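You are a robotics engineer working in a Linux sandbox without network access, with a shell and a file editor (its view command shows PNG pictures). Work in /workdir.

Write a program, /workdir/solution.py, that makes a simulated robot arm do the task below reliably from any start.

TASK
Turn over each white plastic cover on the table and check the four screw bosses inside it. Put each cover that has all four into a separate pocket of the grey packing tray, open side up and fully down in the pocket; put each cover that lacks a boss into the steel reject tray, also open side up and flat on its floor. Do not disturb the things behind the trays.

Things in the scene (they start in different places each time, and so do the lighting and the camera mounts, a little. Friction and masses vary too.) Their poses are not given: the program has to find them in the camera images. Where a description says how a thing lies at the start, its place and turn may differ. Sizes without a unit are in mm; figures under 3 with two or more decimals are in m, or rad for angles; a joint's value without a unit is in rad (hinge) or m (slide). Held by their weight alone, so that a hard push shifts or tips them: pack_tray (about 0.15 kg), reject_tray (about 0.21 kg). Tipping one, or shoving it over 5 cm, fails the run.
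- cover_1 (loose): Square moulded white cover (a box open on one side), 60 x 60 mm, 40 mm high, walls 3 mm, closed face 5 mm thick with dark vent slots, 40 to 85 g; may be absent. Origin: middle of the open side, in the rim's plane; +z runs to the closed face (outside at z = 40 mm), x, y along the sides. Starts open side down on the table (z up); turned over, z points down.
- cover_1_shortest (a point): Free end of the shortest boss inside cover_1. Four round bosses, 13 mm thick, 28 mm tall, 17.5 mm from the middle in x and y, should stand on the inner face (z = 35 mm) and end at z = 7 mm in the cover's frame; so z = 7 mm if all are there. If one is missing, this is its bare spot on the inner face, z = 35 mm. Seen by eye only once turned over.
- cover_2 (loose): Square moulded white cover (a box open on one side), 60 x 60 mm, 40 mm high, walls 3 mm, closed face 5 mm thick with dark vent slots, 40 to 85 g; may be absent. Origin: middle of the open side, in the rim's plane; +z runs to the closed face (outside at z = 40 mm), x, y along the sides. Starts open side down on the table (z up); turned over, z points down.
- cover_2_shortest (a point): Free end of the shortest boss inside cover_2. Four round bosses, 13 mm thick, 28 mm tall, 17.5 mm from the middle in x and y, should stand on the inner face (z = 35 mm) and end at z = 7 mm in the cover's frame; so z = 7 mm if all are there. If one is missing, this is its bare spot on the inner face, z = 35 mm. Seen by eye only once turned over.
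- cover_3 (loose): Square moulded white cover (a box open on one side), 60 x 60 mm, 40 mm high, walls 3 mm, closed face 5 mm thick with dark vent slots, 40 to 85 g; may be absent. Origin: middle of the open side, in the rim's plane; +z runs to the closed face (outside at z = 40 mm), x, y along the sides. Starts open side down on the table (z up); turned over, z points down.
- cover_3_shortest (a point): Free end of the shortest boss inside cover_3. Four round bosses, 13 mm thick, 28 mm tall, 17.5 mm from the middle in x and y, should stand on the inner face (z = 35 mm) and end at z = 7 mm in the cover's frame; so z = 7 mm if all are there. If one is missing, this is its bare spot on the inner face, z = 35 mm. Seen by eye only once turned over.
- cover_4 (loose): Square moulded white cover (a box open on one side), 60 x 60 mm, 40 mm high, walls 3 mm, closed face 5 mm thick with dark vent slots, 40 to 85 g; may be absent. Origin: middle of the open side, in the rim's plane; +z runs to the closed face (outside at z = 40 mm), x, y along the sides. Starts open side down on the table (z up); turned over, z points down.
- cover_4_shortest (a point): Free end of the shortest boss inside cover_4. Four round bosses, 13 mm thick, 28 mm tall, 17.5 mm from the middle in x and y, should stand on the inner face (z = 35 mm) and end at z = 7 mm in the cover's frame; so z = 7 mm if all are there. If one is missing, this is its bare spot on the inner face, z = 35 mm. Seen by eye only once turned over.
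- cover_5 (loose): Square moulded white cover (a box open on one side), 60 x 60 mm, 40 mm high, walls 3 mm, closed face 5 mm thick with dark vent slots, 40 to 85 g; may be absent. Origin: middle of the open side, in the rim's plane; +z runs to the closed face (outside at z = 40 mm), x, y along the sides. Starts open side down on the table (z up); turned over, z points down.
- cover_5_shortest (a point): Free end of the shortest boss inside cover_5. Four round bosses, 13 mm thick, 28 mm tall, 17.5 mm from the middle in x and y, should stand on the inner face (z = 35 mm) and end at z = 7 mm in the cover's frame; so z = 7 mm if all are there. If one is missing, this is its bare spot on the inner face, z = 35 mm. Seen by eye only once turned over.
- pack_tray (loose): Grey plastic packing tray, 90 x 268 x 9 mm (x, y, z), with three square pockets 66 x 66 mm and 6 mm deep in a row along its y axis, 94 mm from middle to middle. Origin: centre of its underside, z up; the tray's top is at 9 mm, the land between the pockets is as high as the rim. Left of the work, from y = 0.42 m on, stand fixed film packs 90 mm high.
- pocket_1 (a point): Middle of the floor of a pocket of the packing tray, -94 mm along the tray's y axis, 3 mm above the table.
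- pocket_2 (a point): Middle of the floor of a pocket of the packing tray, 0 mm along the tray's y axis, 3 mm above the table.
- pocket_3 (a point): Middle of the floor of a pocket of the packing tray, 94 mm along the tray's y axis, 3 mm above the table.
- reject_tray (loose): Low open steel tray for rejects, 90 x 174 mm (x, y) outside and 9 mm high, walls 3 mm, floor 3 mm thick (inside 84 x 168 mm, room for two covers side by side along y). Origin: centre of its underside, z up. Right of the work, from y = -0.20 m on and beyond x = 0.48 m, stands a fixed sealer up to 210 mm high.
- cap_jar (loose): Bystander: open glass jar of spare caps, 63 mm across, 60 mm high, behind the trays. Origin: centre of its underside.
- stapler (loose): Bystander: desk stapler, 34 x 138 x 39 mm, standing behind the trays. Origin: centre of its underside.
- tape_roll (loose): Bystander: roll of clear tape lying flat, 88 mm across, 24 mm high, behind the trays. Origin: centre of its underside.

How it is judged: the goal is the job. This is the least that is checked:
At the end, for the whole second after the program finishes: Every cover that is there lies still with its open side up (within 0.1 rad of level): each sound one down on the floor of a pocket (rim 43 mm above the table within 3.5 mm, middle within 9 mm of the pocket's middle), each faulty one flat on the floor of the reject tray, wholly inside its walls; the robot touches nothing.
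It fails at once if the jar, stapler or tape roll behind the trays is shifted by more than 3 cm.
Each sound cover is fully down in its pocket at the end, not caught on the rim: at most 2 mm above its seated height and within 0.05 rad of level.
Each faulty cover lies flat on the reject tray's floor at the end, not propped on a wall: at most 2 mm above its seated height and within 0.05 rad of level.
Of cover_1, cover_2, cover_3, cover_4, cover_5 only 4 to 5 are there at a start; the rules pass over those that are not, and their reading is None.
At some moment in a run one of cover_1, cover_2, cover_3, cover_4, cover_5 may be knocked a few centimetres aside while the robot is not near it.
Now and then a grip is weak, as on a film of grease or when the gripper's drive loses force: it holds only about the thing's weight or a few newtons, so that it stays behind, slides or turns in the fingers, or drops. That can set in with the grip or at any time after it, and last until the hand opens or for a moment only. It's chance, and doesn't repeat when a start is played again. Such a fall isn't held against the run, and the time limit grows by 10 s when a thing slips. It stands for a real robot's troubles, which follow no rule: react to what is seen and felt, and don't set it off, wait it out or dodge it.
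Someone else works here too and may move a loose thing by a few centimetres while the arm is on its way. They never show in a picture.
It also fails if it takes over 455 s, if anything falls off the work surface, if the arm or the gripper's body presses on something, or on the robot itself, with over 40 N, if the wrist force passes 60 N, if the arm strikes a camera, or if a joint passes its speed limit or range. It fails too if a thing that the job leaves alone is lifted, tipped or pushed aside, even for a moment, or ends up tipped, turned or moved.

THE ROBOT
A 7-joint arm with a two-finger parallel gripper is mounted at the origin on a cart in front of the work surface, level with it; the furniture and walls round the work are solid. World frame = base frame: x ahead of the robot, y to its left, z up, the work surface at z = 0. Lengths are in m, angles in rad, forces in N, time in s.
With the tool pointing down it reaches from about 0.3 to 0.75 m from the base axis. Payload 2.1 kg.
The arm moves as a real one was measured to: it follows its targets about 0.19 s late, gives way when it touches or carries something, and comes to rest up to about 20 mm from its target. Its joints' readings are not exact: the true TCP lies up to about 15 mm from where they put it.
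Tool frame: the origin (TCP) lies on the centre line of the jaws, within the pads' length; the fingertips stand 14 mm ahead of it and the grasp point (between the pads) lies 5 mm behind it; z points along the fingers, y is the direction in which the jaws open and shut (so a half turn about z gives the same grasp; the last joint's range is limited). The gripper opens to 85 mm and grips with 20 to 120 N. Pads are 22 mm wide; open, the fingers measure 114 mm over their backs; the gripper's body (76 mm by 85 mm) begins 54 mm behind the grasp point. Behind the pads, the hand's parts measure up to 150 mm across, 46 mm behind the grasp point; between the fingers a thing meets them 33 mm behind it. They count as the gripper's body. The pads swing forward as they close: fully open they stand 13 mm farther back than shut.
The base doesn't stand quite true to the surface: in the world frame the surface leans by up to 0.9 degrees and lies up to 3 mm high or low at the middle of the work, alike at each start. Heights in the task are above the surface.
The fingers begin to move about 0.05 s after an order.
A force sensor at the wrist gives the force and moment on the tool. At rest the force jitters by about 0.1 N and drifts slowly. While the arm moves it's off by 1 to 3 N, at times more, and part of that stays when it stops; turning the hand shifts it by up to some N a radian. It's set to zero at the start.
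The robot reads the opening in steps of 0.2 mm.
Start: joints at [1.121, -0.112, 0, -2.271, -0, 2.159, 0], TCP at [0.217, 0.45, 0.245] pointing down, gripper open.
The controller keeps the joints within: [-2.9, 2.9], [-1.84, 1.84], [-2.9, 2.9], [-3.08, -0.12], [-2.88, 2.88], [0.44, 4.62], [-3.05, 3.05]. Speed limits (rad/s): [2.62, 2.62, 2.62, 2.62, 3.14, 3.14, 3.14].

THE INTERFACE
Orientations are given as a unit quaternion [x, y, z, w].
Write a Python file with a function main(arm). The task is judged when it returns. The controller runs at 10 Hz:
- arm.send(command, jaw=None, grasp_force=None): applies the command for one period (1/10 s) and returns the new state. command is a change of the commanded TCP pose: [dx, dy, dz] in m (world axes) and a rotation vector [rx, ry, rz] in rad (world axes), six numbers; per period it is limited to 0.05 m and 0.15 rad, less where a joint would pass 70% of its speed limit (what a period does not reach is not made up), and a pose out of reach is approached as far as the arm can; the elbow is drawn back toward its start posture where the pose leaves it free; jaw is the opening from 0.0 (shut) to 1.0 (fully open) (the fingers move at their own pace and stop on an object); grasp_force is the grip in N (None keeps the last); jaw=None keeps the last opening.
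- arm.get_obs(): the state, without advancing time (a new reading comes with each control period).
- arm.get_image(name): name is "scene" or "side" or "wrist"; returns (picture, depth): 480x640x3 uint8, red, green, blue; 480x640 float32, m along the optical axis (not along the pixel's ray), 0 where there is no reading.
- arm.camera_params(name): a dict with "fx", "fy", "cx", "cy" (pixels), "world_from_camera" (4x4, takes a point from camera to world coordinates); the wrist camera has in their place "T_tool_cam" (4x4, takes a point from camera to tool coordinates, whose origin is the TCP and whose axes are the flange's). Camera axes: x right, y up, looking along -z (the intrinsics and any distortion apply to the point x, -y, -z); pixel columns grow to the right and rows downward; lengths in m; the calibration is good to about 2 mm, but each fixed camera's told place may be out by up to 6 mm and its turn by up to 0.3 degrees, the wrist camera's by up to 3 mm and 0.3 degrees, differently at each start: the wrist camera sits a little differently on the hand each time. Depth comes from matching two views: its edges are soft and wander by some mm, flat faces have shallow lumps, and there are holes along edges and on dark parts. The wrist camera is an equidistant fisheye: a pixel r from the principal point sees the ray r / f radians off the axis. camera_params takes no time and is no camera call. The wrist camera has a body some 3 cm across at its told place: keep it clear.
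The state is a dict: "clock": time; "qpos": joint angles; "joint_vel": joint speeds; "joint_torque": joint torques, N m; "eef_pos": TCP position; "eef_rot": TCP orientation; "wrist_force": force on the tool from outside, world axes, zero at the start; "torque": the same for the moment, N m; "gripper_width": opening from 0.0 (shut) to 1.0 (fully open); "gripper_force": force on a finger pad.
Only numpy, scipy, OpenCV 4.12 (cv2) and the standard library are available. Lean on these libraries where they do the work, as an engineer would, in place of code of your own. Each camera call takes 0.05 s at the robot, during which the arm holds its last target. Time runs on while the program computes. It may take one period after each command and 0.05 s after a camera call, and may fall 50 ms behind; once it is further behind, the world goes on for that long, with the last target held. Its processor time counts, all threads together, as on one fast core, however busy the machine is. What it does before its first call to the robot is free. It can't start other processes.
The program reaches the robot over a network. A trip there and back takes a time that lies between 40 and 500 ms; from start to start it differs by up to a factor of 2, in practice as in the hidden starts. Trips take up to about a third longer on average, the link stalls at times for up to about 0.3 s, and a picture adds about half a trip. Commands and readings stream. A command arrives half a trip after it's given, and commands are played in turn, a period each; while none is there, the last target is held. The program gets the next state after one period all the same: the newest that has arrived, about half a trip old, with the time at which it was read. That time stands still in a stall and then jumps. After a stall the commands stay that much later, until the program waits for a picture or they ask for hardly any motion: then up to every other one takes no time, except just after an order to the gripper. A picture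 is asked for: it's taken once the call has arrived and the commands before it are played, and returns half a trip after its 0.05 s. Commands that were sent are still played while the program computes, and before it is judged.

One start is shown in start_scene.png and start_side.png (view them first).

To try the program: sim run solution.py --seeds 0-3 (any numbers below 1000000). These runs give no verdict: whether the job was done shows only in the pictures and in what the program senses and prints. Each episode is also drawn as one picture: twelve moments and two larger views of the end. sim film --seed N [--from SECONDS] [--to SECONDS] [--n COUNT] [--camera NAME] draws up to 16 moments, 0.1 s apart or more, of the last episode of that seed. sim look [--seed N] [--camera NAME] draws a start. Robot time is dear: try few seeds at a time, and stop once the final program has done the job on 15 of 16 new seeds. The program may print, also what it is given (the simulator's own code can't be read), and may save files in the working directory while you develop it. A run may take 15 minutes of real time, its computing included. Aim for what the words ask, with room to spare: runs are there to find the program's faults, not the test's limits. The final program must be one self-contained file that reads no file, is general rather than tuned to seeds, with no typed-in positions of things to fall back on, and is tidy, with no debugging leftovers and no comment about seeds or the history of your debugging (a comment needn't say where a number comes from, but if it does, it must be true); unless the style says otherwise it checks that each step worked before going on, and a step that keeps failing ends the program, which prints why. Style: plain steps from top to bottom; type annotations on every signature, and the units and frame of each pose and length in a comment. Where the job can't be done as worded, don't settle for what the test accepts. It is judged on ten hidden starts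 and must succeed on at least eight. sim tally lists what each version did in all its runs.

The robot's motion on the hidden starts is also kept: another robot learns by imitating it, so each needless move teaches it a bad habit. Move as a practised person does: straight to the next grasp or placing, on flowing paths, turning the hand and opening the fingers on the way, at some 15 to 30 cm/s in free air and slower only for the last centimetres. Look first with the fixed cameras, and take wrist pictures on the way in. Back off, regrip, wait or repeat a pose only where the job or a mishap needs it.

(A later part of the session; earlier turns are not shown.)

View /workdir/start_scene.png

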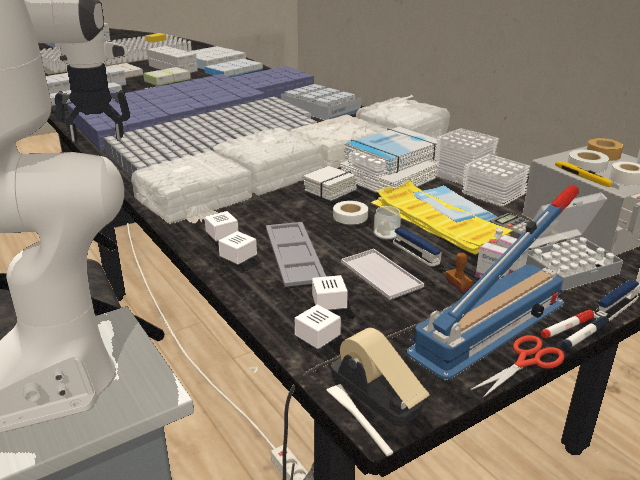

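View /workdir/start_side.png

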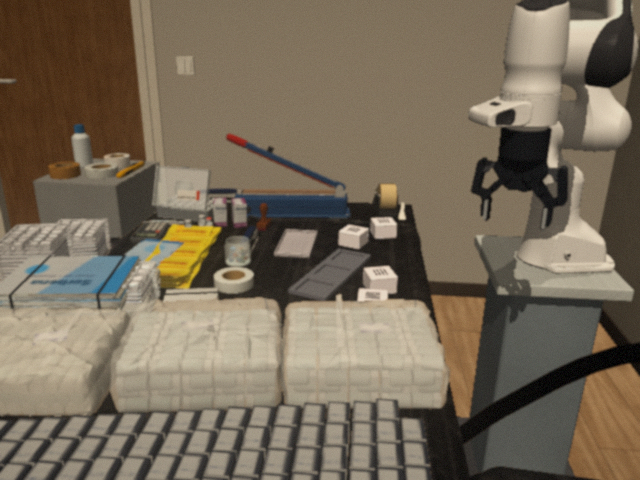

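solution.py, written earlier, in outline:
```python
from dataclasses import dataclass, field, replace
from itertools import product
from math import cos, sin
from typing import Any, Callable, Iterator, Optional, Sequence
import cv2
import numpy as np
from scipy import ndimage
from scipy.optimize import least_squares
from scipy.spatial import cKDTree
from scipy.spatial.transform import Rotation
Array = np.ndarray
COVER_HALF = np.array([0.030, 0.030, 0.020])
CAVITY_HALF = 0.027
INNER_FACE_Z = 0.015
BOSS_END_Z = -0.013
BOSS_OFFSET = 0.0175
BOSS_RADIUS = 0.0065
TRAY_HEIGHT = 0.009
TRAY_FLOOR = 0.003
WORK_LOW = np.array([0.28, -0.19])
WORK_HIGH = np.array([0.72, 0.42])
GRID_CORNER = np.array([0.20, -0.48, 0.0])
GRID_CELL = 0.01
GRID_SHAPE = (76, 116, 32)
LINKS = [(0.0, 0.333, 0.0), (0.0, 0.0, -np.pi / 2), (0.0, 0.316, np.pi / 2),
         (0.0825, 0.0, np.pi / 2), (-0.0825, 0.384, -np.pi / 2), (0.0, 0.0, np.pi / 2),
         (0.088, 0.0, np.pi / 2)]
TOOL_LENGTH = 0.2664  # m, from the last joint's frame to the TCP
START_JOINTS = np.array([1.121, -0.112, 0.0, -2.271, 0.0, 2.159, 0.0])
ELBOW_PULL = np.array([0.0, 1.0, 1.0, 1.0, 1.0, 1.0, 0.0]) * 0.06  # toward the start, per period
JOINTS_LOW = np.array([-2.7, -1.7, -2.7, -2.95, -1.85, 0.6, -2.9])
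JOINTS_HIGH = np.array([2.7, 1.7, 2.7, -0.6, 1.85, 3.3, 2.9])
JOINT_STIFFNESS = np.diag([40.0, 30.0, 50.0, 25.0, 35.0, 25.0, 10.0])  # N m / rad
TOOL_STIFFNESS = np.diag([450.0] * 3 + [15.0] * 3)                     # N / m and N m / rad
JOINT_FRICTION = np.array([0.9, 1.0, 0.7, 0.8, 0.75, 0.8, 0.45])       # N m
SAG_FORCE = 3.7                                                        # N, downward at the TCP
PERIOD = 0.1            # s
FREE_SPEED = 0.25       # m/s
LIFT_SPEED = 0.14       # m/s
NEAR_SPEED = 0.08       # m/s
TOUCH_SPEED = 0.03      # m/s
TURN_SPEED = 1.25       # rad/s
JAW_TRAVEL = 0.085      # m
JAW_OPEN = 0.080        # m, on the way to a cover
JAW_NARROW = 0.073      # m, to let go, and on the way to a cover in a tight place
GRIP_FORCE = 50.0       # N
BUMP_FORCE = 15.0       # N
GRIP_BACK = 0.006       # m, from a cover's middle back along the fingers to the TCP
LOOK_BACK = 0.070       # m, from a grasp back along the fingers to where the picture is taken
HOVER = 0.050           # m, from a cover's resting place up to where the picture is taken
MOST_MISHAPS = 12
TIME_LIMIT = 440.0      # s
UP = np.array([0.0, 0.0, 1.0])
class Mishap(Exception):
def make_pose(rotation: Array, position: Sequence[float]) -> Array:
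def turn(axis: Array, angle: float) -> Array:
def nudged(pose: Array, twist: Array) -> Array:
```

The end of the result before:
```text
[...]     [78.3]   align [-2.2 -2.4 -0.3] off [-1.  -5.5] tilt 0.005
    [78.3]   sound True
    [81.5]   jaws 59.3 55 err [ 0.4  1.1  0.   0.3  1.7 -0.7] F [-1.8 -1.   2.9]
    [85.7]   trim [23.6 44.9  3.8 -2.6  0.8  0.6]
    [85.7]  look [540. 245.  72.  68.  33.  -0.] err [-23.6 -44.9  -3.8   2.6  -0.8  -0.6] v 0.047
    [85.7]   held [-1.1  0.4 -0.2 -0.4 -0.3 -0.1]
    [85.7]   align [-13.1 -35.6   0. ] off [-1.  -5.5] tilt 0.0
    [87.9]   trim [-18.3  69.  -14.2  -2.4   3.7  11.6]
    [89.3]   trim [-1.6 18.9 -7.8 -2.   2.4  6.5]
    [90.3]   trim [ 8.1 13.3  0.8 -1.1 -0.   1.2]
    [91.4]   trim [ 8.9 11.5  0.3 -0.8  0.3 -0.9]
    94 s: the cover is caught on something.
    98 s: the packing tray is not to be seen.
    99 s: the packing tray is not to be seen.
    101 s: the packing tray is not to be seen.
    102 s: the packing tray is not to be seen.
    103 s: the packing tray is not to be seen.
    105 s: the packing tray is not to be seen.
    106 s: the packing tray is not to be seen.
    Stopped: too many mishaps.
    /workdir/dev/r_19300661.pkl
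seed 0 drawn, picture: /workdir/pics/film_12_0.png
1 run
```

```bash
cd /workdir; cat > dev/steps.py <<'E'
import sys; sys.path.insert(0,'.')
from solution import *
import pickle
np.set_printoptions(precision=1,suppress=True,linewidth=190)
r=pickle.load(open(sys.argv[1],'rb'))
for a,b in zip(sys.argv[2::2],sys.argv[3::2]):
  for o,g,j,c in r['steps']:
    if float(a)<=o['clock']<=float(b): print('%.2f'%o['clock'],g[:3,3]*1000,o['eef_pos']*1000,'c',c[:3]*1000,np.degrees(c[3:]),'F',o['wrist_force'],round(o['gripper_width']*85,1),round(o['gripper_force']),round(abs(o['joint_vel']).max(),2))
  print()
E
python3 dev/steps.py dev/r_19300661.pkl 4.4 7.4 31.5 34.5 81.5 86.5
```

View /workdir/pics/film_12_0.png

```text
4.60 [363.  236.5  82.3] [363.1 235.6  80.4] c [ 0.1  0.7 -1. ] [0.  0.1 0. ] F [-1.1 -0.3  1.6] 80.0 0 0.0
4.72 [362.9 237.   81.8] [363.  235.6  80.4] c [-0.1  2.4 -2.2] [-0.   0.  -0.1] F [-1.2 -0.4  1.6] 80.0 0 0.0
4.77 [362.8 239.4  79.8] [363.  235.7  80.4] c [-0.2  4.8 -4.5] [-0.1  0.  -0.1] F [-1.3 -0.5  1.6] 80.0 0 0.0
4.92 [362.5 244.   75.5] [362.9 235.8  80.4] c [-0.2  6.4 -6.5] [-0.1  0.  -0.1] F [-1.1 -0.4  1.8] 80.0 0 0.02
5.01 [362.3 250.4  69.3] [362.9 236.2  80.1] c [ 0.1  6.6 -7.4] [-0.1  0.  -0.1] F [-1.1 -0.7  1.6] 80.0 0 0.17
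5.08 [362.4 256.8  62.2] [363.2 236.6  79.3] c [ 0.4  5.6 -7.2] [-0.   0.  -0.1] F [-1.2 -0.7  1.5] 80.0 0 0.32
5.20 [362.8 262.4  55.2] [363.8 239.   77.1] c [ 0.6  4.7 -6.8] [ 0.  0. -0.] F [-1.3 -1.3  1.6] 80.0 0 0.46
5.31 [363.4 267.1  48.5] [364.2 243.2  74.1] c [ 0.6  4.3 -6.5] [ 0. -0. -0.] F [-0.5 -1.   1.3] 80.0 0 0.51
5.42 [364.1 271.4  42.1] [363.6 248.6  70.2] c [ 0.5  3.7 -5.5] [ 0. -0. -0.] F [-1.5 -0.3  1.8] 80.0 0 0.53
5.49 [364.6 275.1  36.7] [363.8 251.4  67.2] c [ 0.3  2.6 -3.9] [ 0. -0. -0.] F [-1.4 -0.9  2.6] 80.0 0 0.6
5.59 [365.  277.8  32.8] [364.1 256.2  61.9] c [ 0.7  0.6 -1.5] [-1.1 -0.6 -0.2] F [-1.9  0.2  2.5] 80.0 0 0.67
5.70 [365.2 279.2  30.7] [364.2 261.3  55.4] c [-0.6  0.   1.8] [-0.1 -0.2 -0.1] F [-1.2 -0.6  2.4] 80.0 0 0.74
5.79 [365.3 279.7  30. ] [364.4 265.2  49.5] c [-1.4 -0.7  4.3] [ 0.2 -0.   0.2] F [-1.  -0.9  2.4] 80.0 0 0.75
5.91 [365.3 279.8  29.9] [364.8 269.7  41.9] c [ 0.1 -0.3  0.4] [-0.2  0.1  0.4] F [-0.7 -0.7  2.2] 80.0 0 0.68
5.96 [365.3 279.8  29.9] [364.9 271.4  38.7] c [ 0.  -0.2  0.2] [-0.1  0.   0.2] F [-0.4 -0.   2. ] 80.0 0 0.61
6.12 [365.3 279.8  29.9] [365.5 274.4  31.2] c [ 0. -0.  0.] [-0. -0.  0.] F [-1.8 -0.1  1.1] 80.0 0 0.34
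6.22 [365.3 279.8  29.9] [366.6 277.7  30.8] c [ 0. -0.  0.] [-0. -0.  0.] F [-1.4 -1.4  1.9] 80.0 0 0.32
6.30 [365.3 279.8  29.9] [368.4 279.9  32. ] c [ 0. -0.  0.] [-0. -0.  0.] F [-1.7 -0.7  1.7] 80.0 0 0.31
6.42 [365.3 279.8  29.9] [370.8 282.2  33.8] c [ 0. -0.  0.] [-0. -0.  0.] F [-1.6 -0.2  1.7] 80.0 0 0.3
6.52 [365.3 279.8  29.9] [371.6 283.2  34.8] c [ 0. -0.  0.] [-0. -0.  0.] F [-1.6 -0.6  1.9] 80.0 0 0.3
6.60 [365.3 279.8  29.9] [371.7 283.5  35.2] c [ 0. -0.  0.] [-0. -0.  0.] F [-1.3 -0.4  2. ] 80.0 0 0.29
6.71 [365.3 279.8  29.9] [371.5 283.7  35.2] c [ 0. -0.  0.] [-0. -0.  0.] F [-1.1 -0.1  2. ] 80.0 0 0.28
6.82 [365.3 279.8  29.9] [371.3 283.7  35.1] c [-0.7 -0.   1. ] [-0.   0.4 -0.5] F [-1.3 -0.2  1.8] 80.0 0 0.27
6.88 [365.3 279.8  30.6] [371.2 283.8  35. ] c [-3.5 -1.6  4.3] [ 0.1  0.8 -0.9] F [-1.3 -0.1  2. ] 80.0 0 0.26
6.97 [365.3 279.8  33.8] [371.1 284.   34.9] c [0. 0. 7.] [-0. -0. -0.] F [-1.4 -0.1  2. ] 80.0 0 0.25
7.12 [365.3 279.8  40.8] [371.  284.2  34.8] c [ 0.   0.  10.8] [-0.  -0.1 -0. ] F [-1.5 -0.1  2. ] 80.0 0 0.23
7.21 [365.3 279.9  51.6] [370.9 284.4  34.8] c [ 0.   0.  13.2] [ 0.  -0.1 -0. ] F [-1.4 -0.   1.9] 80.0 0 0.24
7.31 [365.3 280.   64.9] [370.4 284.3  35. ] c [ 0.   0.1 13.9] [ 0.  -0.1 -0. ] F [-0.9 -0.   1.9] 80.0 0 0.29

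31.71 [651.3 145.1  81. ] [653.4 147.7  80. ] c [ 0.5  0.1 -1.9] [ 0.4 -0.3  0.3] F [-1.8 -0.4 -2.4] 58.9 57 0.01
31.77 [651.2 145.4  80.3] [653.3 147.8  80.1] c [-0.8  0.1 -6.1] [ 0.7 -0.5  1. ] F [-1.5 -0.4 -2.3] 58.9 57 0.0
31.82 [650.9 146.6  77.3] [653.3 147.8  80.1] c [-0.3  2.  -6. ] [0.4 0.5 1.1] F [-1.4 -0.6 -2.4] 58.9 57 0.0
32.01 [650.4 148.9  71.1] [653.3 147.7  80.1] c [-0.5  2.6 -8.8] [0.5 0.5 1.3] F [-1.6 -0.6 -2.4] 58.9 57 0.0
32.10 [649.7 151.7  62.1] [653.3 147.7  80.1] c [-0.6  2.5 -9.8] [0.3 0.1 0.7] F [-1.5 -0.6 -2.5] 58.9 57 0.0
32.21 [649.1 154.2  52.3] [653.3 147.7  80. ] c [-0.7  1.8 -8.9] [ 0.  -0.5 -0.4] F [-1.4 -0.7 -2.3] 58.9 57 0.0
32.29 [648.8 155.5  43.7] [653.2 147.6  79.6] c [ 1.6  1.4 -6.7] [-0.1 -0.3 -0.4] F [-1.1 -0.5 -2.3] 58.9 57 0.02
32.41 [648.7 155.9  37.1] [652.4 147.1  76.8] c [ 2.   0.8 -4.8] [-0.1  0.  -0.1] F [-1.4 -0.3 -1.9] 58.9 57 0.07
32.49 [648.7 156.   32.3] [651.7 147.8  72.1] c [-0.   0.  -3.7] [ 0.  0. -0.] F [-1.1  0.4 -1.3] 58.9 57 0.13
32.59 [648.7 156.   28.6] [650.7 150.   64. ] c [-0.   0.  -3.1] [ 0.  0. -0.] F [-1.9 -1.5 -1.6] 58.9 57 0.14
32.70 [648.7 156.   25.6] [649.5 152.8  53.8] c [-0.   0.  -2.6] [ 0.  0. -0.] F [-1.  -0.2 -1.8] 58.9 57 0.16
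32.77 [648.7 156.1  23. ] [649.  154.   47.6] c [-0.   0.  -1.9] [ 0.  0. -0.] F [-1.4 -0.1 -1.7] 58.9 57 0.16
32.87 [648.7 156.1  21.1] [648.9 154.3  39.4] c [-0.   0.  -1.1] [ 0.  0. -0.] F [-1.5 -1.1 -3.1] 58.9 57 0.17
33.01 [648.7 156.1  20. ] [648.7 153.7  30.4] c [-0.   0.  -0.4] [ 0.  0. -0.] F [-5.  -0.6  9.5] 58.9 58 0.17
33.09 [648.7 156.1  19.6] [649.9 153.7  30.7] c [-0.   0.  -0.1] [0. 0. 0.] F [-1.5 -0.1 -1.3] 58.9 57 0.02
33.21 [648.7 156.1  19.5] [650.3 153.7  30.4] c [-0.1 -0.   0.1] [-0.  0. -0.] F [-2.4 -0.3  2.4] 58.9 57 0.03
33.30 [648.7 156.1  19.5] [650.7 153.6  30.4] c [-0.1 -0.   0.1] [-0.  0. -0.] F [-2.7 -0.4  3.2] 58.9 57 0.03
33.41 [648.7 156.1  19.5] [651.  153.5  30.3] c [ 0.1  0.  -0.4] [ 0. -0.  0.] F [-2.8 -0.6  3.8] 58.9 57 0.02
33.47 [648.7 156.1  19.3] [651.2 153.5  30.3] c [ 0.   0.  -0.6] [ 0. -0.  0.] F [-3.1 -0.5  4.1] 58.9 57 0.01
33.57 [648.7 156.1  18.8] [651.3 153.5  30.3] c [-0.  0. -1.] [ 0.  0. -0.] F [-3.  -0.5  4. ] 58.9 57 0.0
33.68 [648.7 156.1  17.8] [651.3 153.5  30.3] c [-0.   0.  -1.1] [ 0.  0. -0.] F [-3.1 -0.6  3.9] 58.9 57 0.0
33.75 [648.7 156.1  16.7] [651.3 153.5  30.3] c [-0.   0.  -0.8] [ 0.  0. -0.] F [-3.1 -0.7  3.9] 58.9 57 0.0
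33.89 [648.7 156.1  15.9] [651.3 153.5  30.3] c [-0.   0.  -0.3] [ 0.  0. -0.] F [-3.1 -0.8  4.3] 58.9 58 0.01
33.99 [648.7 156.1  15.6] [651.5 153.5  30.2] c [-0.   0.  -0.1] [0. 0. 0.] F [-3.2 -0.8  4.8] 58.9 58 0.01
34.08 [648.7 156.1  15.5] [651.7 153.4  30.2] c [-0.  -0.   0.1] [-0.  0. -0.] F [-3.4 -0.6  5.3] 58.9 58 0.01
34.20 [648.7 156.1  15.5] [651.9 153.4  30.2] c [-0.  -0.   0.1] [-0.  0. -0.] F [-3.5 -0.7  5.7] 58.9 58 0.01
34.28 [648.7 156.1  15.5] [652.  153.4  30.1] c [-1.9 -0.4  3.4] [0.1 0.3 0. ] F [-3.6 -0.6  6.1] 58.9 58 0.01
34.33 [648.7 156.1  16.3] [652.1 153.4  30.1] c [-5.6 -1.3  9.2] [-0.2  1.1  0.3] F [-3.5 -0.7  5.9] 58.9 58 0.01
34.39 [648.7 156.1  19.5] [652.1 153.4  30.1] c [-1.3 -0.5  7.5] [-0.1  0.4  0.9] F [-3.6 -0.8  6.1] 58.9 58 0.0

81.52 [491.4  71.7  36.7] [491.8  72.8  36.8] c [ 0.  0. -0.] [ 0. -0. -0.] F [-1.8 -1.   2.9] 59.3 55 0.05
81.63 [491.4  71.7  36.7] [491.7  72.8  36.8] c [-0.6 -0.4  3.1] [-0.3 -0.1 -0. ] F [-1.8 -1.   3.2] 59.3 55 0.05
81.67 [491.4  71.7  37.5] [491.7  72.8  36.8] c [-0.8 -0.2  6.5] [-0.7 -0.2 -0.1] F [-1.8 -0.9  3.3] 59.3 55 0.05
81.84 [491.6  72.1  40.3] [491.6  72.8  36.7] c [2.2 6.1 4.6] [-1.1 -0.2 -0.5] F [-1.6 -0.9  3.2] 59.3 55 0.05
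81.93 [492.4  74.4  45.5] [491.6  72.8  36.7] c [2.2 6.5 5.9] [-2.1 -0.3 -1.2] F [-1.7 -0.9  3.3] 59.3 55 0.04
82.03 [494.4  80.4  51.3] [491.6  72.8  36.7] c [ 3.2 10.5  4.5] [-4.2 -0.4 -1.3] F [-1.7 -1.   3.2] 59.3 55 0.04
82.12 [497.9  91.   55.8] [491.6  72.7  36.8] c [ 3.9 13.2  2.2] [-6.5 -0.2 -0.8] F [-2.  -1.1  2.4] 59.3 55 0.03
82.22 [502.7 105.6  57.7] [492.   72.   37.3] c [ 5.2 16.6  0.6] [-6.5 -0.4 -2.1] F [-1.7 -0.6  2.2] 59.3 55 0.08
82.34 [508.2 122.1  58.2] [493.2  71.4  39.7] c [2.8 6.5 0. ] [-3.4  0.1 -1.1] F [-1.5 -1.4  2.1] 59.3 54 0.15
82.43 [511.  130.7  58.4] [495.9  73.9  44. ] c [2.7 8.6 0.3] [-3.3 -0.1 -1.1] F [-1.7 -2.   1.7] 59.3 54 0.33
82.53 [513.8 139.2  58.6] [499.6  79.1  49.4] c [3.  8.7 0.5] [-3.3  0.1 -1.1] F [-2.6 -3.7  1.6] 59.3 54 0.53
82.58 [516.6 147.8  59. ] [501.9  83.2  52.2] c [7.1 9.9 0.1] [-2.9  0.3 -1. ] F [-1.6 -3.2  1.8] 59.3 54 0.6
82.73 [519.4 156.3  59.5] [507.9 104.7  58. ] c [ 1.6  4.4 -0.3] [-1.6  0.2 -0.5] F [-3.  -3.1  1.6] 59.3 54 0.92
82.83 [520.9 160.6  59.8] [510.6 123.6  60.2] c [ 2.2  4.6 -1.6] [-1.6  0.2 -0.5] F [-1.3 -2.4  2.1] 59.3 54 0.96
82.90 [522.3 164.9  60.1] [511.1 138.4  61.6] c [ 2.8  4.9 -2.9] [-1.6  0.3 -0.5] F [-1.  -0.1  2.5] 59.3 54 0.95
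83.02 [523.7 169.2  60.4] [511.3 154.2  62.5] c [1.  4.3 0.5] [-1.6  0.7 -0.4] F [-1.4 -0.6  2.8] 59.3 54 0.86
83.08 [525.1 173.4  60.7] [511.5 158.8  62.3] c [0.3 4.  1.9] [-1.6  1.1 -0.3] F [-0.9  1.3  1.8] 59.3 54 0.83
83.15 [526.5 177.7  61.1] [511.5 162.6  61.1] c [1.3 4.2 0.4] [-1.8  0.2 -0.5] F [-1.   0.1  1.6] 59.3 54 0.84
83.29 [527.9 182.   61.4] [513.4 168.9  60. ] c [2.7 8.5 0.9] [-3.6  0.4 -1. ] F [-0.4  0.1  0.5] 59.3 54 0.68
83.39 [530.7 190.5  62.1] [516.7 172.3  60.2] c [2.6 8.5 1. ] [-3.6  0.5 -1. ] F [-1.3  0.6  0.6] 59.3 54 0.63
83.52 [533.5 199.1  63. ] [521.4 176.1  58.6] c [2.6 8.5 1. ] [-3.6  0.5 -1. ] F [-1.5 -0.1  1.6] 59.3 54 0.59
83.63 [536.4 207.6  63.8] [522.8 179.8  56.9] c [2.6 8.5 1.2] [-3.5  0.6 -1. ] F [-0.9 -1.1  0.4] 59.3 54 0.53
83.73 [539.2 216.2  64.8] [523.5 183.1  57.7] c [2.6 8.5 1.2] [-3.5  0.6 -1. ] F [-1.4  0.1  0.9] 59.3 54 0.57
83.83 [542.  224.7  65.8] [525.1 186.1  58.7] c [2.6 8.5 1.4] [-3.4  0.7 -1. ] F [-1.1 -1.   0.8] 59.3 54 0.77
83.92 [544.8 233.3  67. ] [526.6 190.   59.1] c [2.6 8.5 1.4] [-3.4  0.7 -1. ] F [-0.4 -0.9  1. ] 59.3 54 0.92
84.02 [547.6 241.9  68.2] [527.6 197.   60.8] c [2.5 8.3 1.6] [-3.3  0.8 -1. ] F [-0.3 -1.1 -0.5] 59.3 54 0.95
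84.12 [550.4 250.2  69.6] [528.6 206.2  64.2] c [2.5 8.3 1.6] [-3.3  0.8 -1. ] F [-1.9 -0.2 -1.1] 59.3 54 0.88
84.24 [553.2 258.6  71. ] [530.2 217.8  69.1] c [2.3 7.5 1.5] [-2.9  0.8 -0.9] F [-1.1  1.8  0.1] 59.3 54 0.92
84.32 [555.7 266.2  72.3] [531.9 223.4  71.5] c [2.2 7.5 1.5] [-2.9  0.9 -0.9] F [-0.8  0.8 -1.3] 59.3 54 1.01
84.42 [558.2 273.7  73.6] [534.2 229.8  74. ] c [1.7 5.7 1.2] [-2.2  0.7 -0.7] F [-1.5  0.6 -0.8] 59.3 54 1.16
84.48 [560.1 279.5  74.7] [535.6 234.4  75.6] c [1.7 5.7 1.2] [-2.2  0.7 -0.7] F [-1.6  0.3  0.1] 59.3 54 1.26
84.62 [562.  285.2  75.7] [539.  245.8  79.8] c [1.9 6.8 1.4] [-2.5  0.9 -0.8] F [-1.7  0.1 -0.5] 59.3 54 1.53
84.73 [564.2 292.   77. ] [542.8 256.2  84.9] c [0.6 2.9 0.5] [-0.9  0.4 -0.5] F [-2.2  0.7 -2.2] 59.3 54 1.8
84.83 [565.2 294.8  77.5] [549.  268.5  93.4] c [-0.   0.7  0.1] [ 0.   0.2 -0.2] F [-1.8  1.  -2.9] 59.3 54 1.86
84.92 [565.3 295.4  77.6] [554.6 279.5 104.8] c [-0.   0.1 -0.1] [ 0.3  0.2 -0. ] F [ 3.1  4.4 -1.9] 59.3 54 1.83
85.03 [565.3 295.4  77.6] [554.1 282.3 111.3] c [-0.   0.1 -0.1] [ 0.3  0.2 -0. ] F [-1.7  1.6  1.4] 59.3 54 1.37
85.97 [565.3 295.4  77.6] [542.1 250.5  75.7] c [22.3 39.2  4.5] [-0.9  1.5  1.6] F [-0.4 -0.3 -2.2] 59.3 54 0.01
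86.11 [565.1 294.8  77.3] [542.  250.3  75.5] c [-0.6  2.3 -1.5] [-0.5 -1.6 -1.2] F [-0.6 -0.2 -2.3] 59.3 55 0.0
86.14 [564.1 292.1  75.8] [542.  250.3  75.5] c [-0.6 -6.6 -7.5] [0.2 1.  1.7] F [-0.5 -0.3 -2.2] 59.3 55 0.0
86.14 [561.8 286.4  72.5] [542.  250.3  75.5] c [-2.7 -7.6  1.5] [ 0.5  0.6 -0.7] F [-0.5 -0.3 -2.2] 59.3 55 0.0
86.38 [560.2 282.2  70. ] [559.  243.   86.4] c [-1.1  0.6 -2.5] [-1.  -1.8 -0.7] F [0.6 1.4 0.2] 59.3 55 0.69
86.43 [558.5 278.1  67.4] [567.5 238.2  93.2] c [-2.4 -4.3 -3.2] [ 0.2 -0.1  0.1] F [0.1 0.2 1.9] 59.3 55 0.51
```

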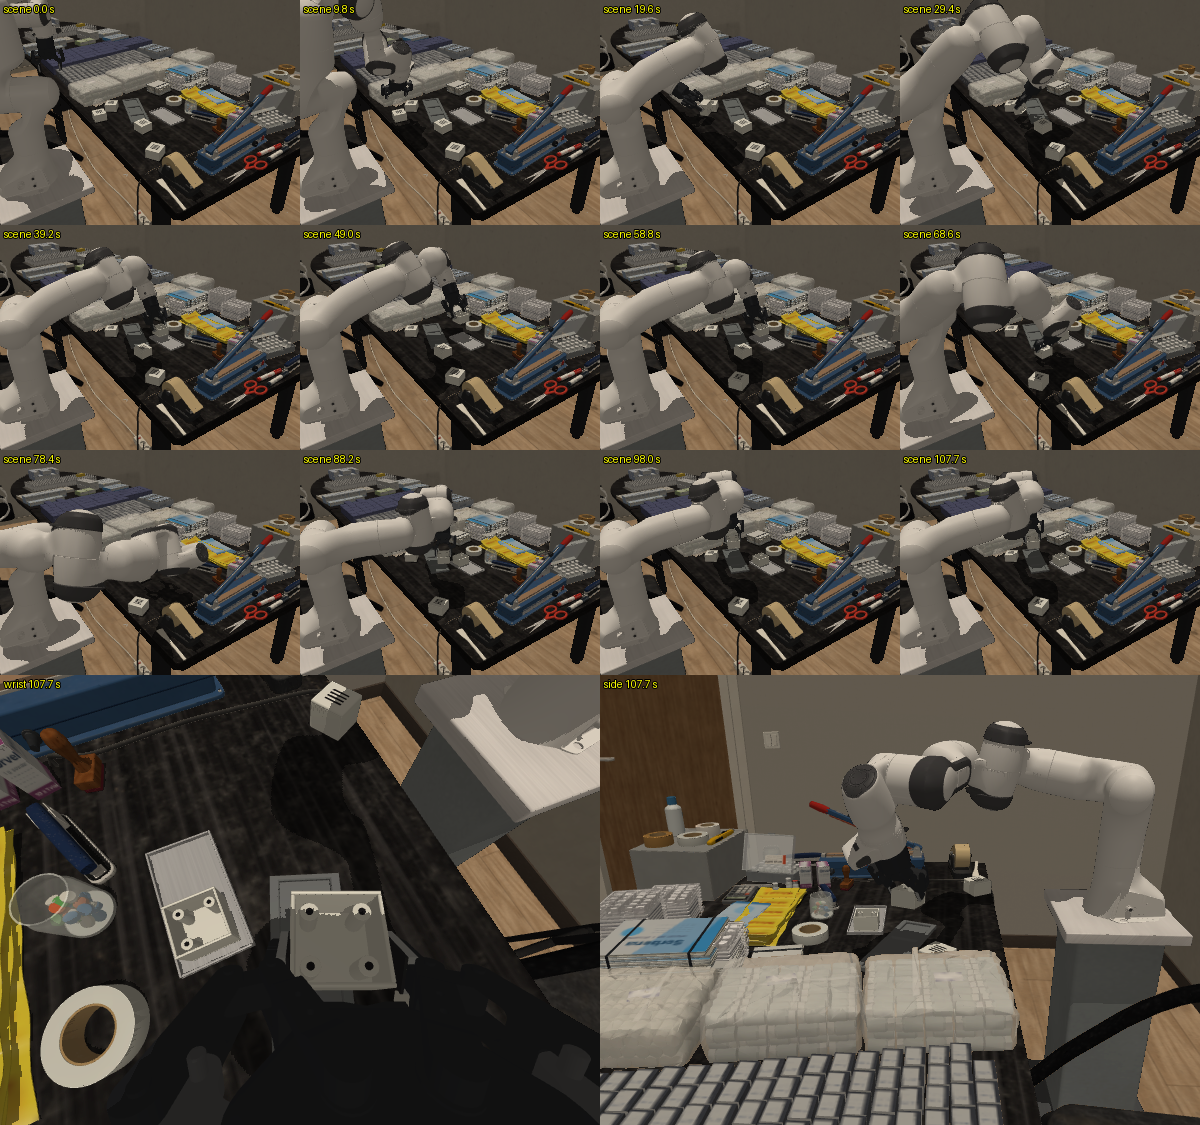

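```bash
cd /workdir; cat > dev/n1.py <<'E'
import sys; sys.path.insert(0,'.')
from solution import *
import pickle
np.set_printoptions(precision=2,suppress=True,linewidth=190)
r=pickle.load(open(sys.argv[1],'rb'));q=START_JOINTS;T=link_poses(q)[7]
for i,(o,g,j,c) in enumerate(r['steps']):
    T=nudged(T,c);q=follow(q,T)
    if i%14==0: print('%.1f'%o['clock'],o['qpos'],q,np.degrees(hand_coordinates(g)[3:5]).round())
E
python3 dev/n1.py dev/r_19300661.pkl
cat > dev/pv.py <<'E'
import sys; sys.path.insert(0,'.')
import pickle,cv2,numpy as np
r=pickle.load(open(sys.argv[1],'rb'));ims=[]
for t in sys.argv[2:]:
    p=min(r['pics'],key=lambda p:abs(p[3]['clock']-float(t)));im=p[1][0][...,::-1].copy();cv2.putText(im,'%.1f'%p[3]['clock'],(5,20),0,.7,(0,255,255),2);ims.append(im)
while len(ims)%3: ims.append(ims[0]*0)
cv2.imwrite('dev/o.png',np.vstack([np.hstack(ims[i:i+3]) for i in range(0,len(ims),3)]))
E
python3 dev/pv.py dev/r_19300661.pkl 4.4 18.6 25 31.5 38.1 61.7 65.2 71.8 78.3
```

View /workdir/dev/o.png

```text
0.9 [ 1.12 -0.11 -0.   -2.27  0.    2.16 -0.  ] [ 1.12 -0.15 -0.01 -2.3   0.    2.19 -0.03] [64.  0.]
2.3 [ 1.13 -0.23 -0.33 -2.78  0.26  2.85 -0.72] [ 1.4  -0.24 -0.66 -2.84  0.61  2.99 -1.21] [ 76. -24.]
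3.6 [ 1.79 -0.23 -1.17 -2.78  1.14  2.96 -1.9 ] [ 2.03 -0.35 -1.58 -2.73  1.19  2.94 -2.21] [ 82. -35.]
5.7 [ 2.35 -0.47 -1.81 -2.66  1.35  3.12 -2.34] [ 2.4  -0.75 -1.88 -2.67  0.92  3.36 -2.06] [ 81. -34.]
7.1 [ 2.4  -0.74 -1.87 -2.67  0.93  3.34 -2.08] [ 2.29 -0.6  -1.78 -2.75  0.73  3.25 -1.79] [ 81. -34.]
8.5 [ 1.77 -0.39 -1.22 -2.77  0.8   3.   -1.69] [ 1.79 -0.43 -1.28 -2.78  0.69  3.   -1.62] [ 81. -34.]
10.8 [ 1.82 -0.39 -1.29 -2.77  0.8   2.99 -1.69] [ 1.9  -0.51 -1.52 -2.81  0.64  3.04 -1.78] [ 83. -34.]
12.7 [ 2.11 -0.51 -1.67 -2.79  0.73  3.15 -1.85] [ 2.37 -0.68 -1.91 -2.74  0.57  3.33 -1.75] [ 82. -35.]
14.1 [ 2.4  -0.7  -1.94 -2.72  0.59  3.33 -1.78] [ 2.4  -0.7  -1.96 -2.73  0.5   3.34 -1.7 ] [ 82. -35.]
15.5 [ 2.36 -0.47 -1.84 -2.73  0.55  3.14 -1.62] [ 2.5  -0.23 -1.94 -2.69  0.36  2.95 -1.4 ] [ 90. -21.]
16.9 [ 2.72 -0.24 -2.17 -2.56 -0.26  2.71 -0.96] [ 2.83 -0.33 -2.16 -2.4  -0.7   2.36 -0.66] [107.   8.]
18.9 [ 2.9  -1.14 -1.78 -2.32 -1.69  1.07 -0.37] [ 3.15 -0.61 -2.11 -2.32 -1.39  1.57 -0.37] [134.  56.]
20.3 [ 2.9  -1.34 -1.84 -2.29 -1.87  1.   -0.37] [ 3.21 -0.79 -2.19 -2.25 -1.48  1.54 -0.32] [135.  55.]
21.7 [ 2.89 -1.36 -1.8  -2.28 -1.86  0.96 -0.38] [ 2.8  -0.55 -1.88 -2.39 -1.32  1.78 -0.55] [135.  50.]
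23.1 [ 2.23 -1.35 -1.54 -2.4  -1.48  1.62 -0.84] [ 2.15 -0.8  -1.76 -2.35 -0.76  2.24 -1.41] [134.  -9.]
25.1 [ 2.06 -1.43 -1.86 -2.01 -0.53  1.88 -1.72] [ 2.14 -1.15 -1.97 -2.05 -0.25  1.99 -1.93] [132. -56.]
26.5 [ 2.12 -1.34 -1.98 -2.11 -0.43  2.08 -1.82] [ 2.23 -1.11 -2.06 -2.14 -0.2   2.15 -1.97] [131. -56.]
28.0 [ 2.2  -1.2  -2.03 -2.12 -0.28  2.12 -1.89] [ 2.24 -1.09 -2.07 -2.15 -0.16  2.15 -1.99] [131. -56.]
29.4 [ 2.21 -0.9  -1.99 -2.2  -0.24  2.31 -1.79] [ 2.53 -0.58 -2.22 -2.15 -0.48  2.45 -1.3 ] [111. -13.]
30.7 [ 2.82 -0.67 -2.35 -1.84 -0.9   2.03 -0.79] [ 3.05 -0.98 -2.37 -1.34 -1.12  1.56 -0.66] [88. 35.]
32.9 [ 2.88 -1.22 -2.06 -1.37 -1.45  1.45 -0.62] [ 2.98 -1.13 -2.27 -1.36 -1.3   1.61 -0.61] [92. 34.]
34.3 [ 2.88 -1.24 -2.05 -1.37 -1.49  1.45 -0.61] [ 2.96 -1.14 -2.23 -1.37 -1.32  1.59 -0.61] [92. 34.]
35.7 [ 2.85 -1.17 -1.95 -1.37 -1.45  1.36 -0.65] [ 2.9  -0.99 -2.12 -1.39 -1.25  1.45 -0.7 ] [92. 34.]
38.5 [ 2.84 -1.22 -1.98 -1.38 -1.46  1.39 -0.64] [ 2.92 -1.07 -2.17 -1.41 -1.31  1.53 -0.63] [92. 34.]
39.9 [ 2.85 -1.28 -2.   -1.39 -1.53  1.42 -0.6 ] [ 2.96 -1.15 -2.21 -1.38 -1.34  1.58 -0.6 ] [92. 34.]
41.3 [ 2.86 -1.28 -2.   -1.39 -1.53  1.42 -0.59] [ 2.92 -1.07 -2.18 -1.43 -1.3   1.53 -0.64] [92. 34.]
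43.4 [ 2.83 -1.17 -1.9  -1.39 -1.47  1.32 -0.65] [ 2.9  -1.   -2.12 -1.41 -1.26  1.46 -0.68] [92. 34.]
45.4 [ 2.83 -1.24 -1.94 -1.39 -1.5   1.37 -0.63] [ 2.94 -1.12 -2.19 -1.38 -1.33  1.56 -0.61] [92. 34.]
46.8 [ 2.84 -1.3  -1.98 -1.38 -1.54  1.41 -0.6 ] [ 2.96 -1.15 -2.22 -1.37 -1.34  1.58 -0.6 ] [92. 34.]
48.2 [ 2.85 -1.3  -1.96 -1.38 -1.55  1.4  -0.6 ] [ 2.91 -1.   -2.14 -1.43 -1.27  1.47 -0.68] [92. 34.]
50.2 [ 2.83 -1.19 -1.88 -1.38 -1.49  1.3  -0.65] [ 2.93 -1.08 -2.15 -1.37 -1.28  1.5  -0.62] [91. 34.]
52.4 [ 2.83 -1.28 -1.95 -1.39 -1.54  1.38 -0.61] [ 2.95 -1.14 -2.21 -1.38 -1.34  1.58 -0.6 ] [92. 34.]
53.8 [ 2.83 -1.31 -1.96 -1.39 -1.57  1.4  -0.6 ] [ 2.96 -1.15 -2.22 -1.37 -1.34  1.59 -0.6 ] [92. 34.]
55.1 [ 2.83 -1.25 -1.89 -1.39 -1.54  1.33 -0.62] [ 2.9  -0.98 -2.12 -1.41 -1.26  1.45 -0.7 ] [92. 34.]
57.2 [ 2.82 -1.23 -1.89 -1.38 -1.51  1.31 -0.63] [ 2.93 -1.09 -2.16 -1.36 -1.29  1.51 -0.62] [90. 34.]
59.3 [ 2.83 -1.32 -1.94 -1.4  -1.57  1.39 -0.6 ] [ 2.94 -1.14 -2.2  -1.38 -1.33  1.59 -0.6 ] [92. 34.]
60.7 [ 2.83 -1.32 -1.93 -1.39 -1.57  1.39 -0.6 ] [ 2.9  -1.03 -2.15 -1.44 -1.28  1.51 -0.66] [92. 34.]
63.4 [ 2.54 -1.25 -1.77 -1.64 -1.45  1.51 -0.62] [ 2.08 -0.94 -1.84 -2.09 -1.07  2.13 -0.84] [94.  1.]
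65.4 [ 1.59 -1.32 -1.78 -2.25 -0.85  2.15 -1.29] [ 1.65 -1.05 -1.86 -2.29 -0.57  2.33 -1.5 ] [ 96. -35.]
66.8 [ 1.75 -1.19 -1.95 -2.27 -0.76  2.39 -1.37] [ 1.85 -0.94 -2.03 -2.32 -0.43  2.52 -1.6 ] [ 97. -36.]
68.2 [ 1.82 -1.03 -2.   -2.29 -0.55  2.46 -1.48] [ 1.89 -0.88 -2.05 -2.32 -0.33  2.54 -1.65] [ 97. -36.]
69.6 [ 1.87 -0.78 -1.96 -2.36 -0.43  2.53 -1.48] [ 2.18 -0.37 -2.1  -2.44 -0.52  2.61 -1.18] [96. -8.]
71.0 [ 2.5  -0.44 -2.16 -2.28 -1.01  2.13 -0.61] [ 2.87 -0.7  -2.24 -2.04 -1.25  1.47 -0.34] [93. 52.]
73.0 [ 2.83 -0.81 -2.22 -2.03 -1.31  1.49 -0.34] [ 2.86 -0.9  -2.25 -1.98 -1.37  1.47 -0.29] [95. 53.]
74.4 [ 2.84 -0.9  -2.23 -2.   -1.36  1.47 -0.3 ] [ 2.83 -0.88 -2.21 -2.01 -1.35  1.46 -0.32] [95. 53.]
75.8 [ 2.32 -0.73 -1.9  -2.18 -1.21  1.81 -0.54] [ 1.93 -0.72 -1.76 -2.33 -1.07  2.16 -0.79] [96. 12.]
77.2 [ 1.72 -0.96 -1.8  -2.29 -0.79  2.25 -1.23] [ 1.61 -1.3  -1.9  -2.11 -0.38  2.14 -1.75] [ 96. -51.]
79.2 [ 1.63 -1.27 -1.93 -2.13 -0.35  2.18 -1.72] [ 1.73 -1.16 -2.02 -2.23 -0.22  2.37 -1.84] [ 94. -55.]
80.6 [ 1.76 -1.18 -2.04 -2.21 -0.23  2.37 -1.8 ] [ 1.8  -1.09 -2.06 -2.23 -0.11  2.39 -1.89] [ 94. -55.]
82.0 [ 1.79 -1.12 -2.06 -2.21 -0.14  2.37 -1.86] [ 1.85 -0.9  -2.   -2.34 -0.06  2.55 -1.79] [ 93. -51.]
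83.4 [ 2.4  -0.53 -2.22 -2.33 -0.21  2.73 -1.19] [ 2.71 -0.53 -2.36 -2.13 -0.53  2.46 -0.68] [81. -7.]
84.8 [ 2.89 -1.03 -1.98 -1.61 -1.18  1.52 -0.17] [ 3.35 -1.15 -2.33 -1.01 -0.95  1.28 -0.26] [68. 35.]
87.1 [ 2.84 -1.56 -1.54 -1.31 -1.58  1.    0.03] [ 3.76 -1.6  -2.21 -0.04 -1.3   1.1  -0.61] [68. 34.]
88.5 [ 2.77 -1.55 -1.61 -1.4  -1.55  1.08  0.03] [ 3.89 -1.61 -2.15 -0.04 -1.41  1.08 -0.71] [68. 34.]
89.9 [ 2.88 -1.55 -1.63 -1.35 -1.56  1.07  0.01] [ 4.21 -1.9  -2.69  0.62 -1.05  0.94 -1.1 ] [68. 34.]
91.2 [ 2.9  -1.61 -1.59 -1.37 -1.64  1.01 -0.07] [ 3.79 -0.76 -3.03 -1.63 -0.44  1.7  -0.51] [68. 34.]
92.7 [ 2.9  -1.61 -1.59 -1.38 -1.65  1.01 -0.07] [ 3.54 -0.95 -2.6  -1.43 -0.81  1.45 -0.33] [68. 34.]
94.1 [ 2.89 -1.61 -1.59 -1.39 -1.66  1.   -0.07] [ 3.46 -0.86 -2.5  -1.63 -0.86  1.43 -0.2 ] [68. 34.]
95.5 [ 2.89 -1.61 -1.59 -1.4  -1.66  1.   -0.07] [ 3.54 -1.1  -2.43 -1.11 -0.98  1.25 -0.45] [68. 34.]
96.9 [ 2.87 -1.43 -1.58 -1.4  -1.47  0.99 -0.07] [ 3.52 -1.05 -2.31 -1.12 -1.03  1.14 -0.43] [68. 34.]
99.5 [ 2.87 -1.41 -1.6  -1.4  -1.44  0.99 -0.07] [ 4.34 -1.88 -2.63  0.84 -1.29  0.8  -1.29] [68. 34.]
101.5 [ 2.88 -1.41 -1.6  -1.4  -1.44  0.99 -0.07] [ 3.67 -1.29 -2.4  -0.72 -1.15  1.06 -0.54] [68. 34.]
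103.9 [ 2.87 -1.41 -1.6  -1.4  -1.44  0.99 -0.07] [ 3.62 -1.09 -2.69 -1.04 -0.81  1.18 -0.37] [68. 34.]
```

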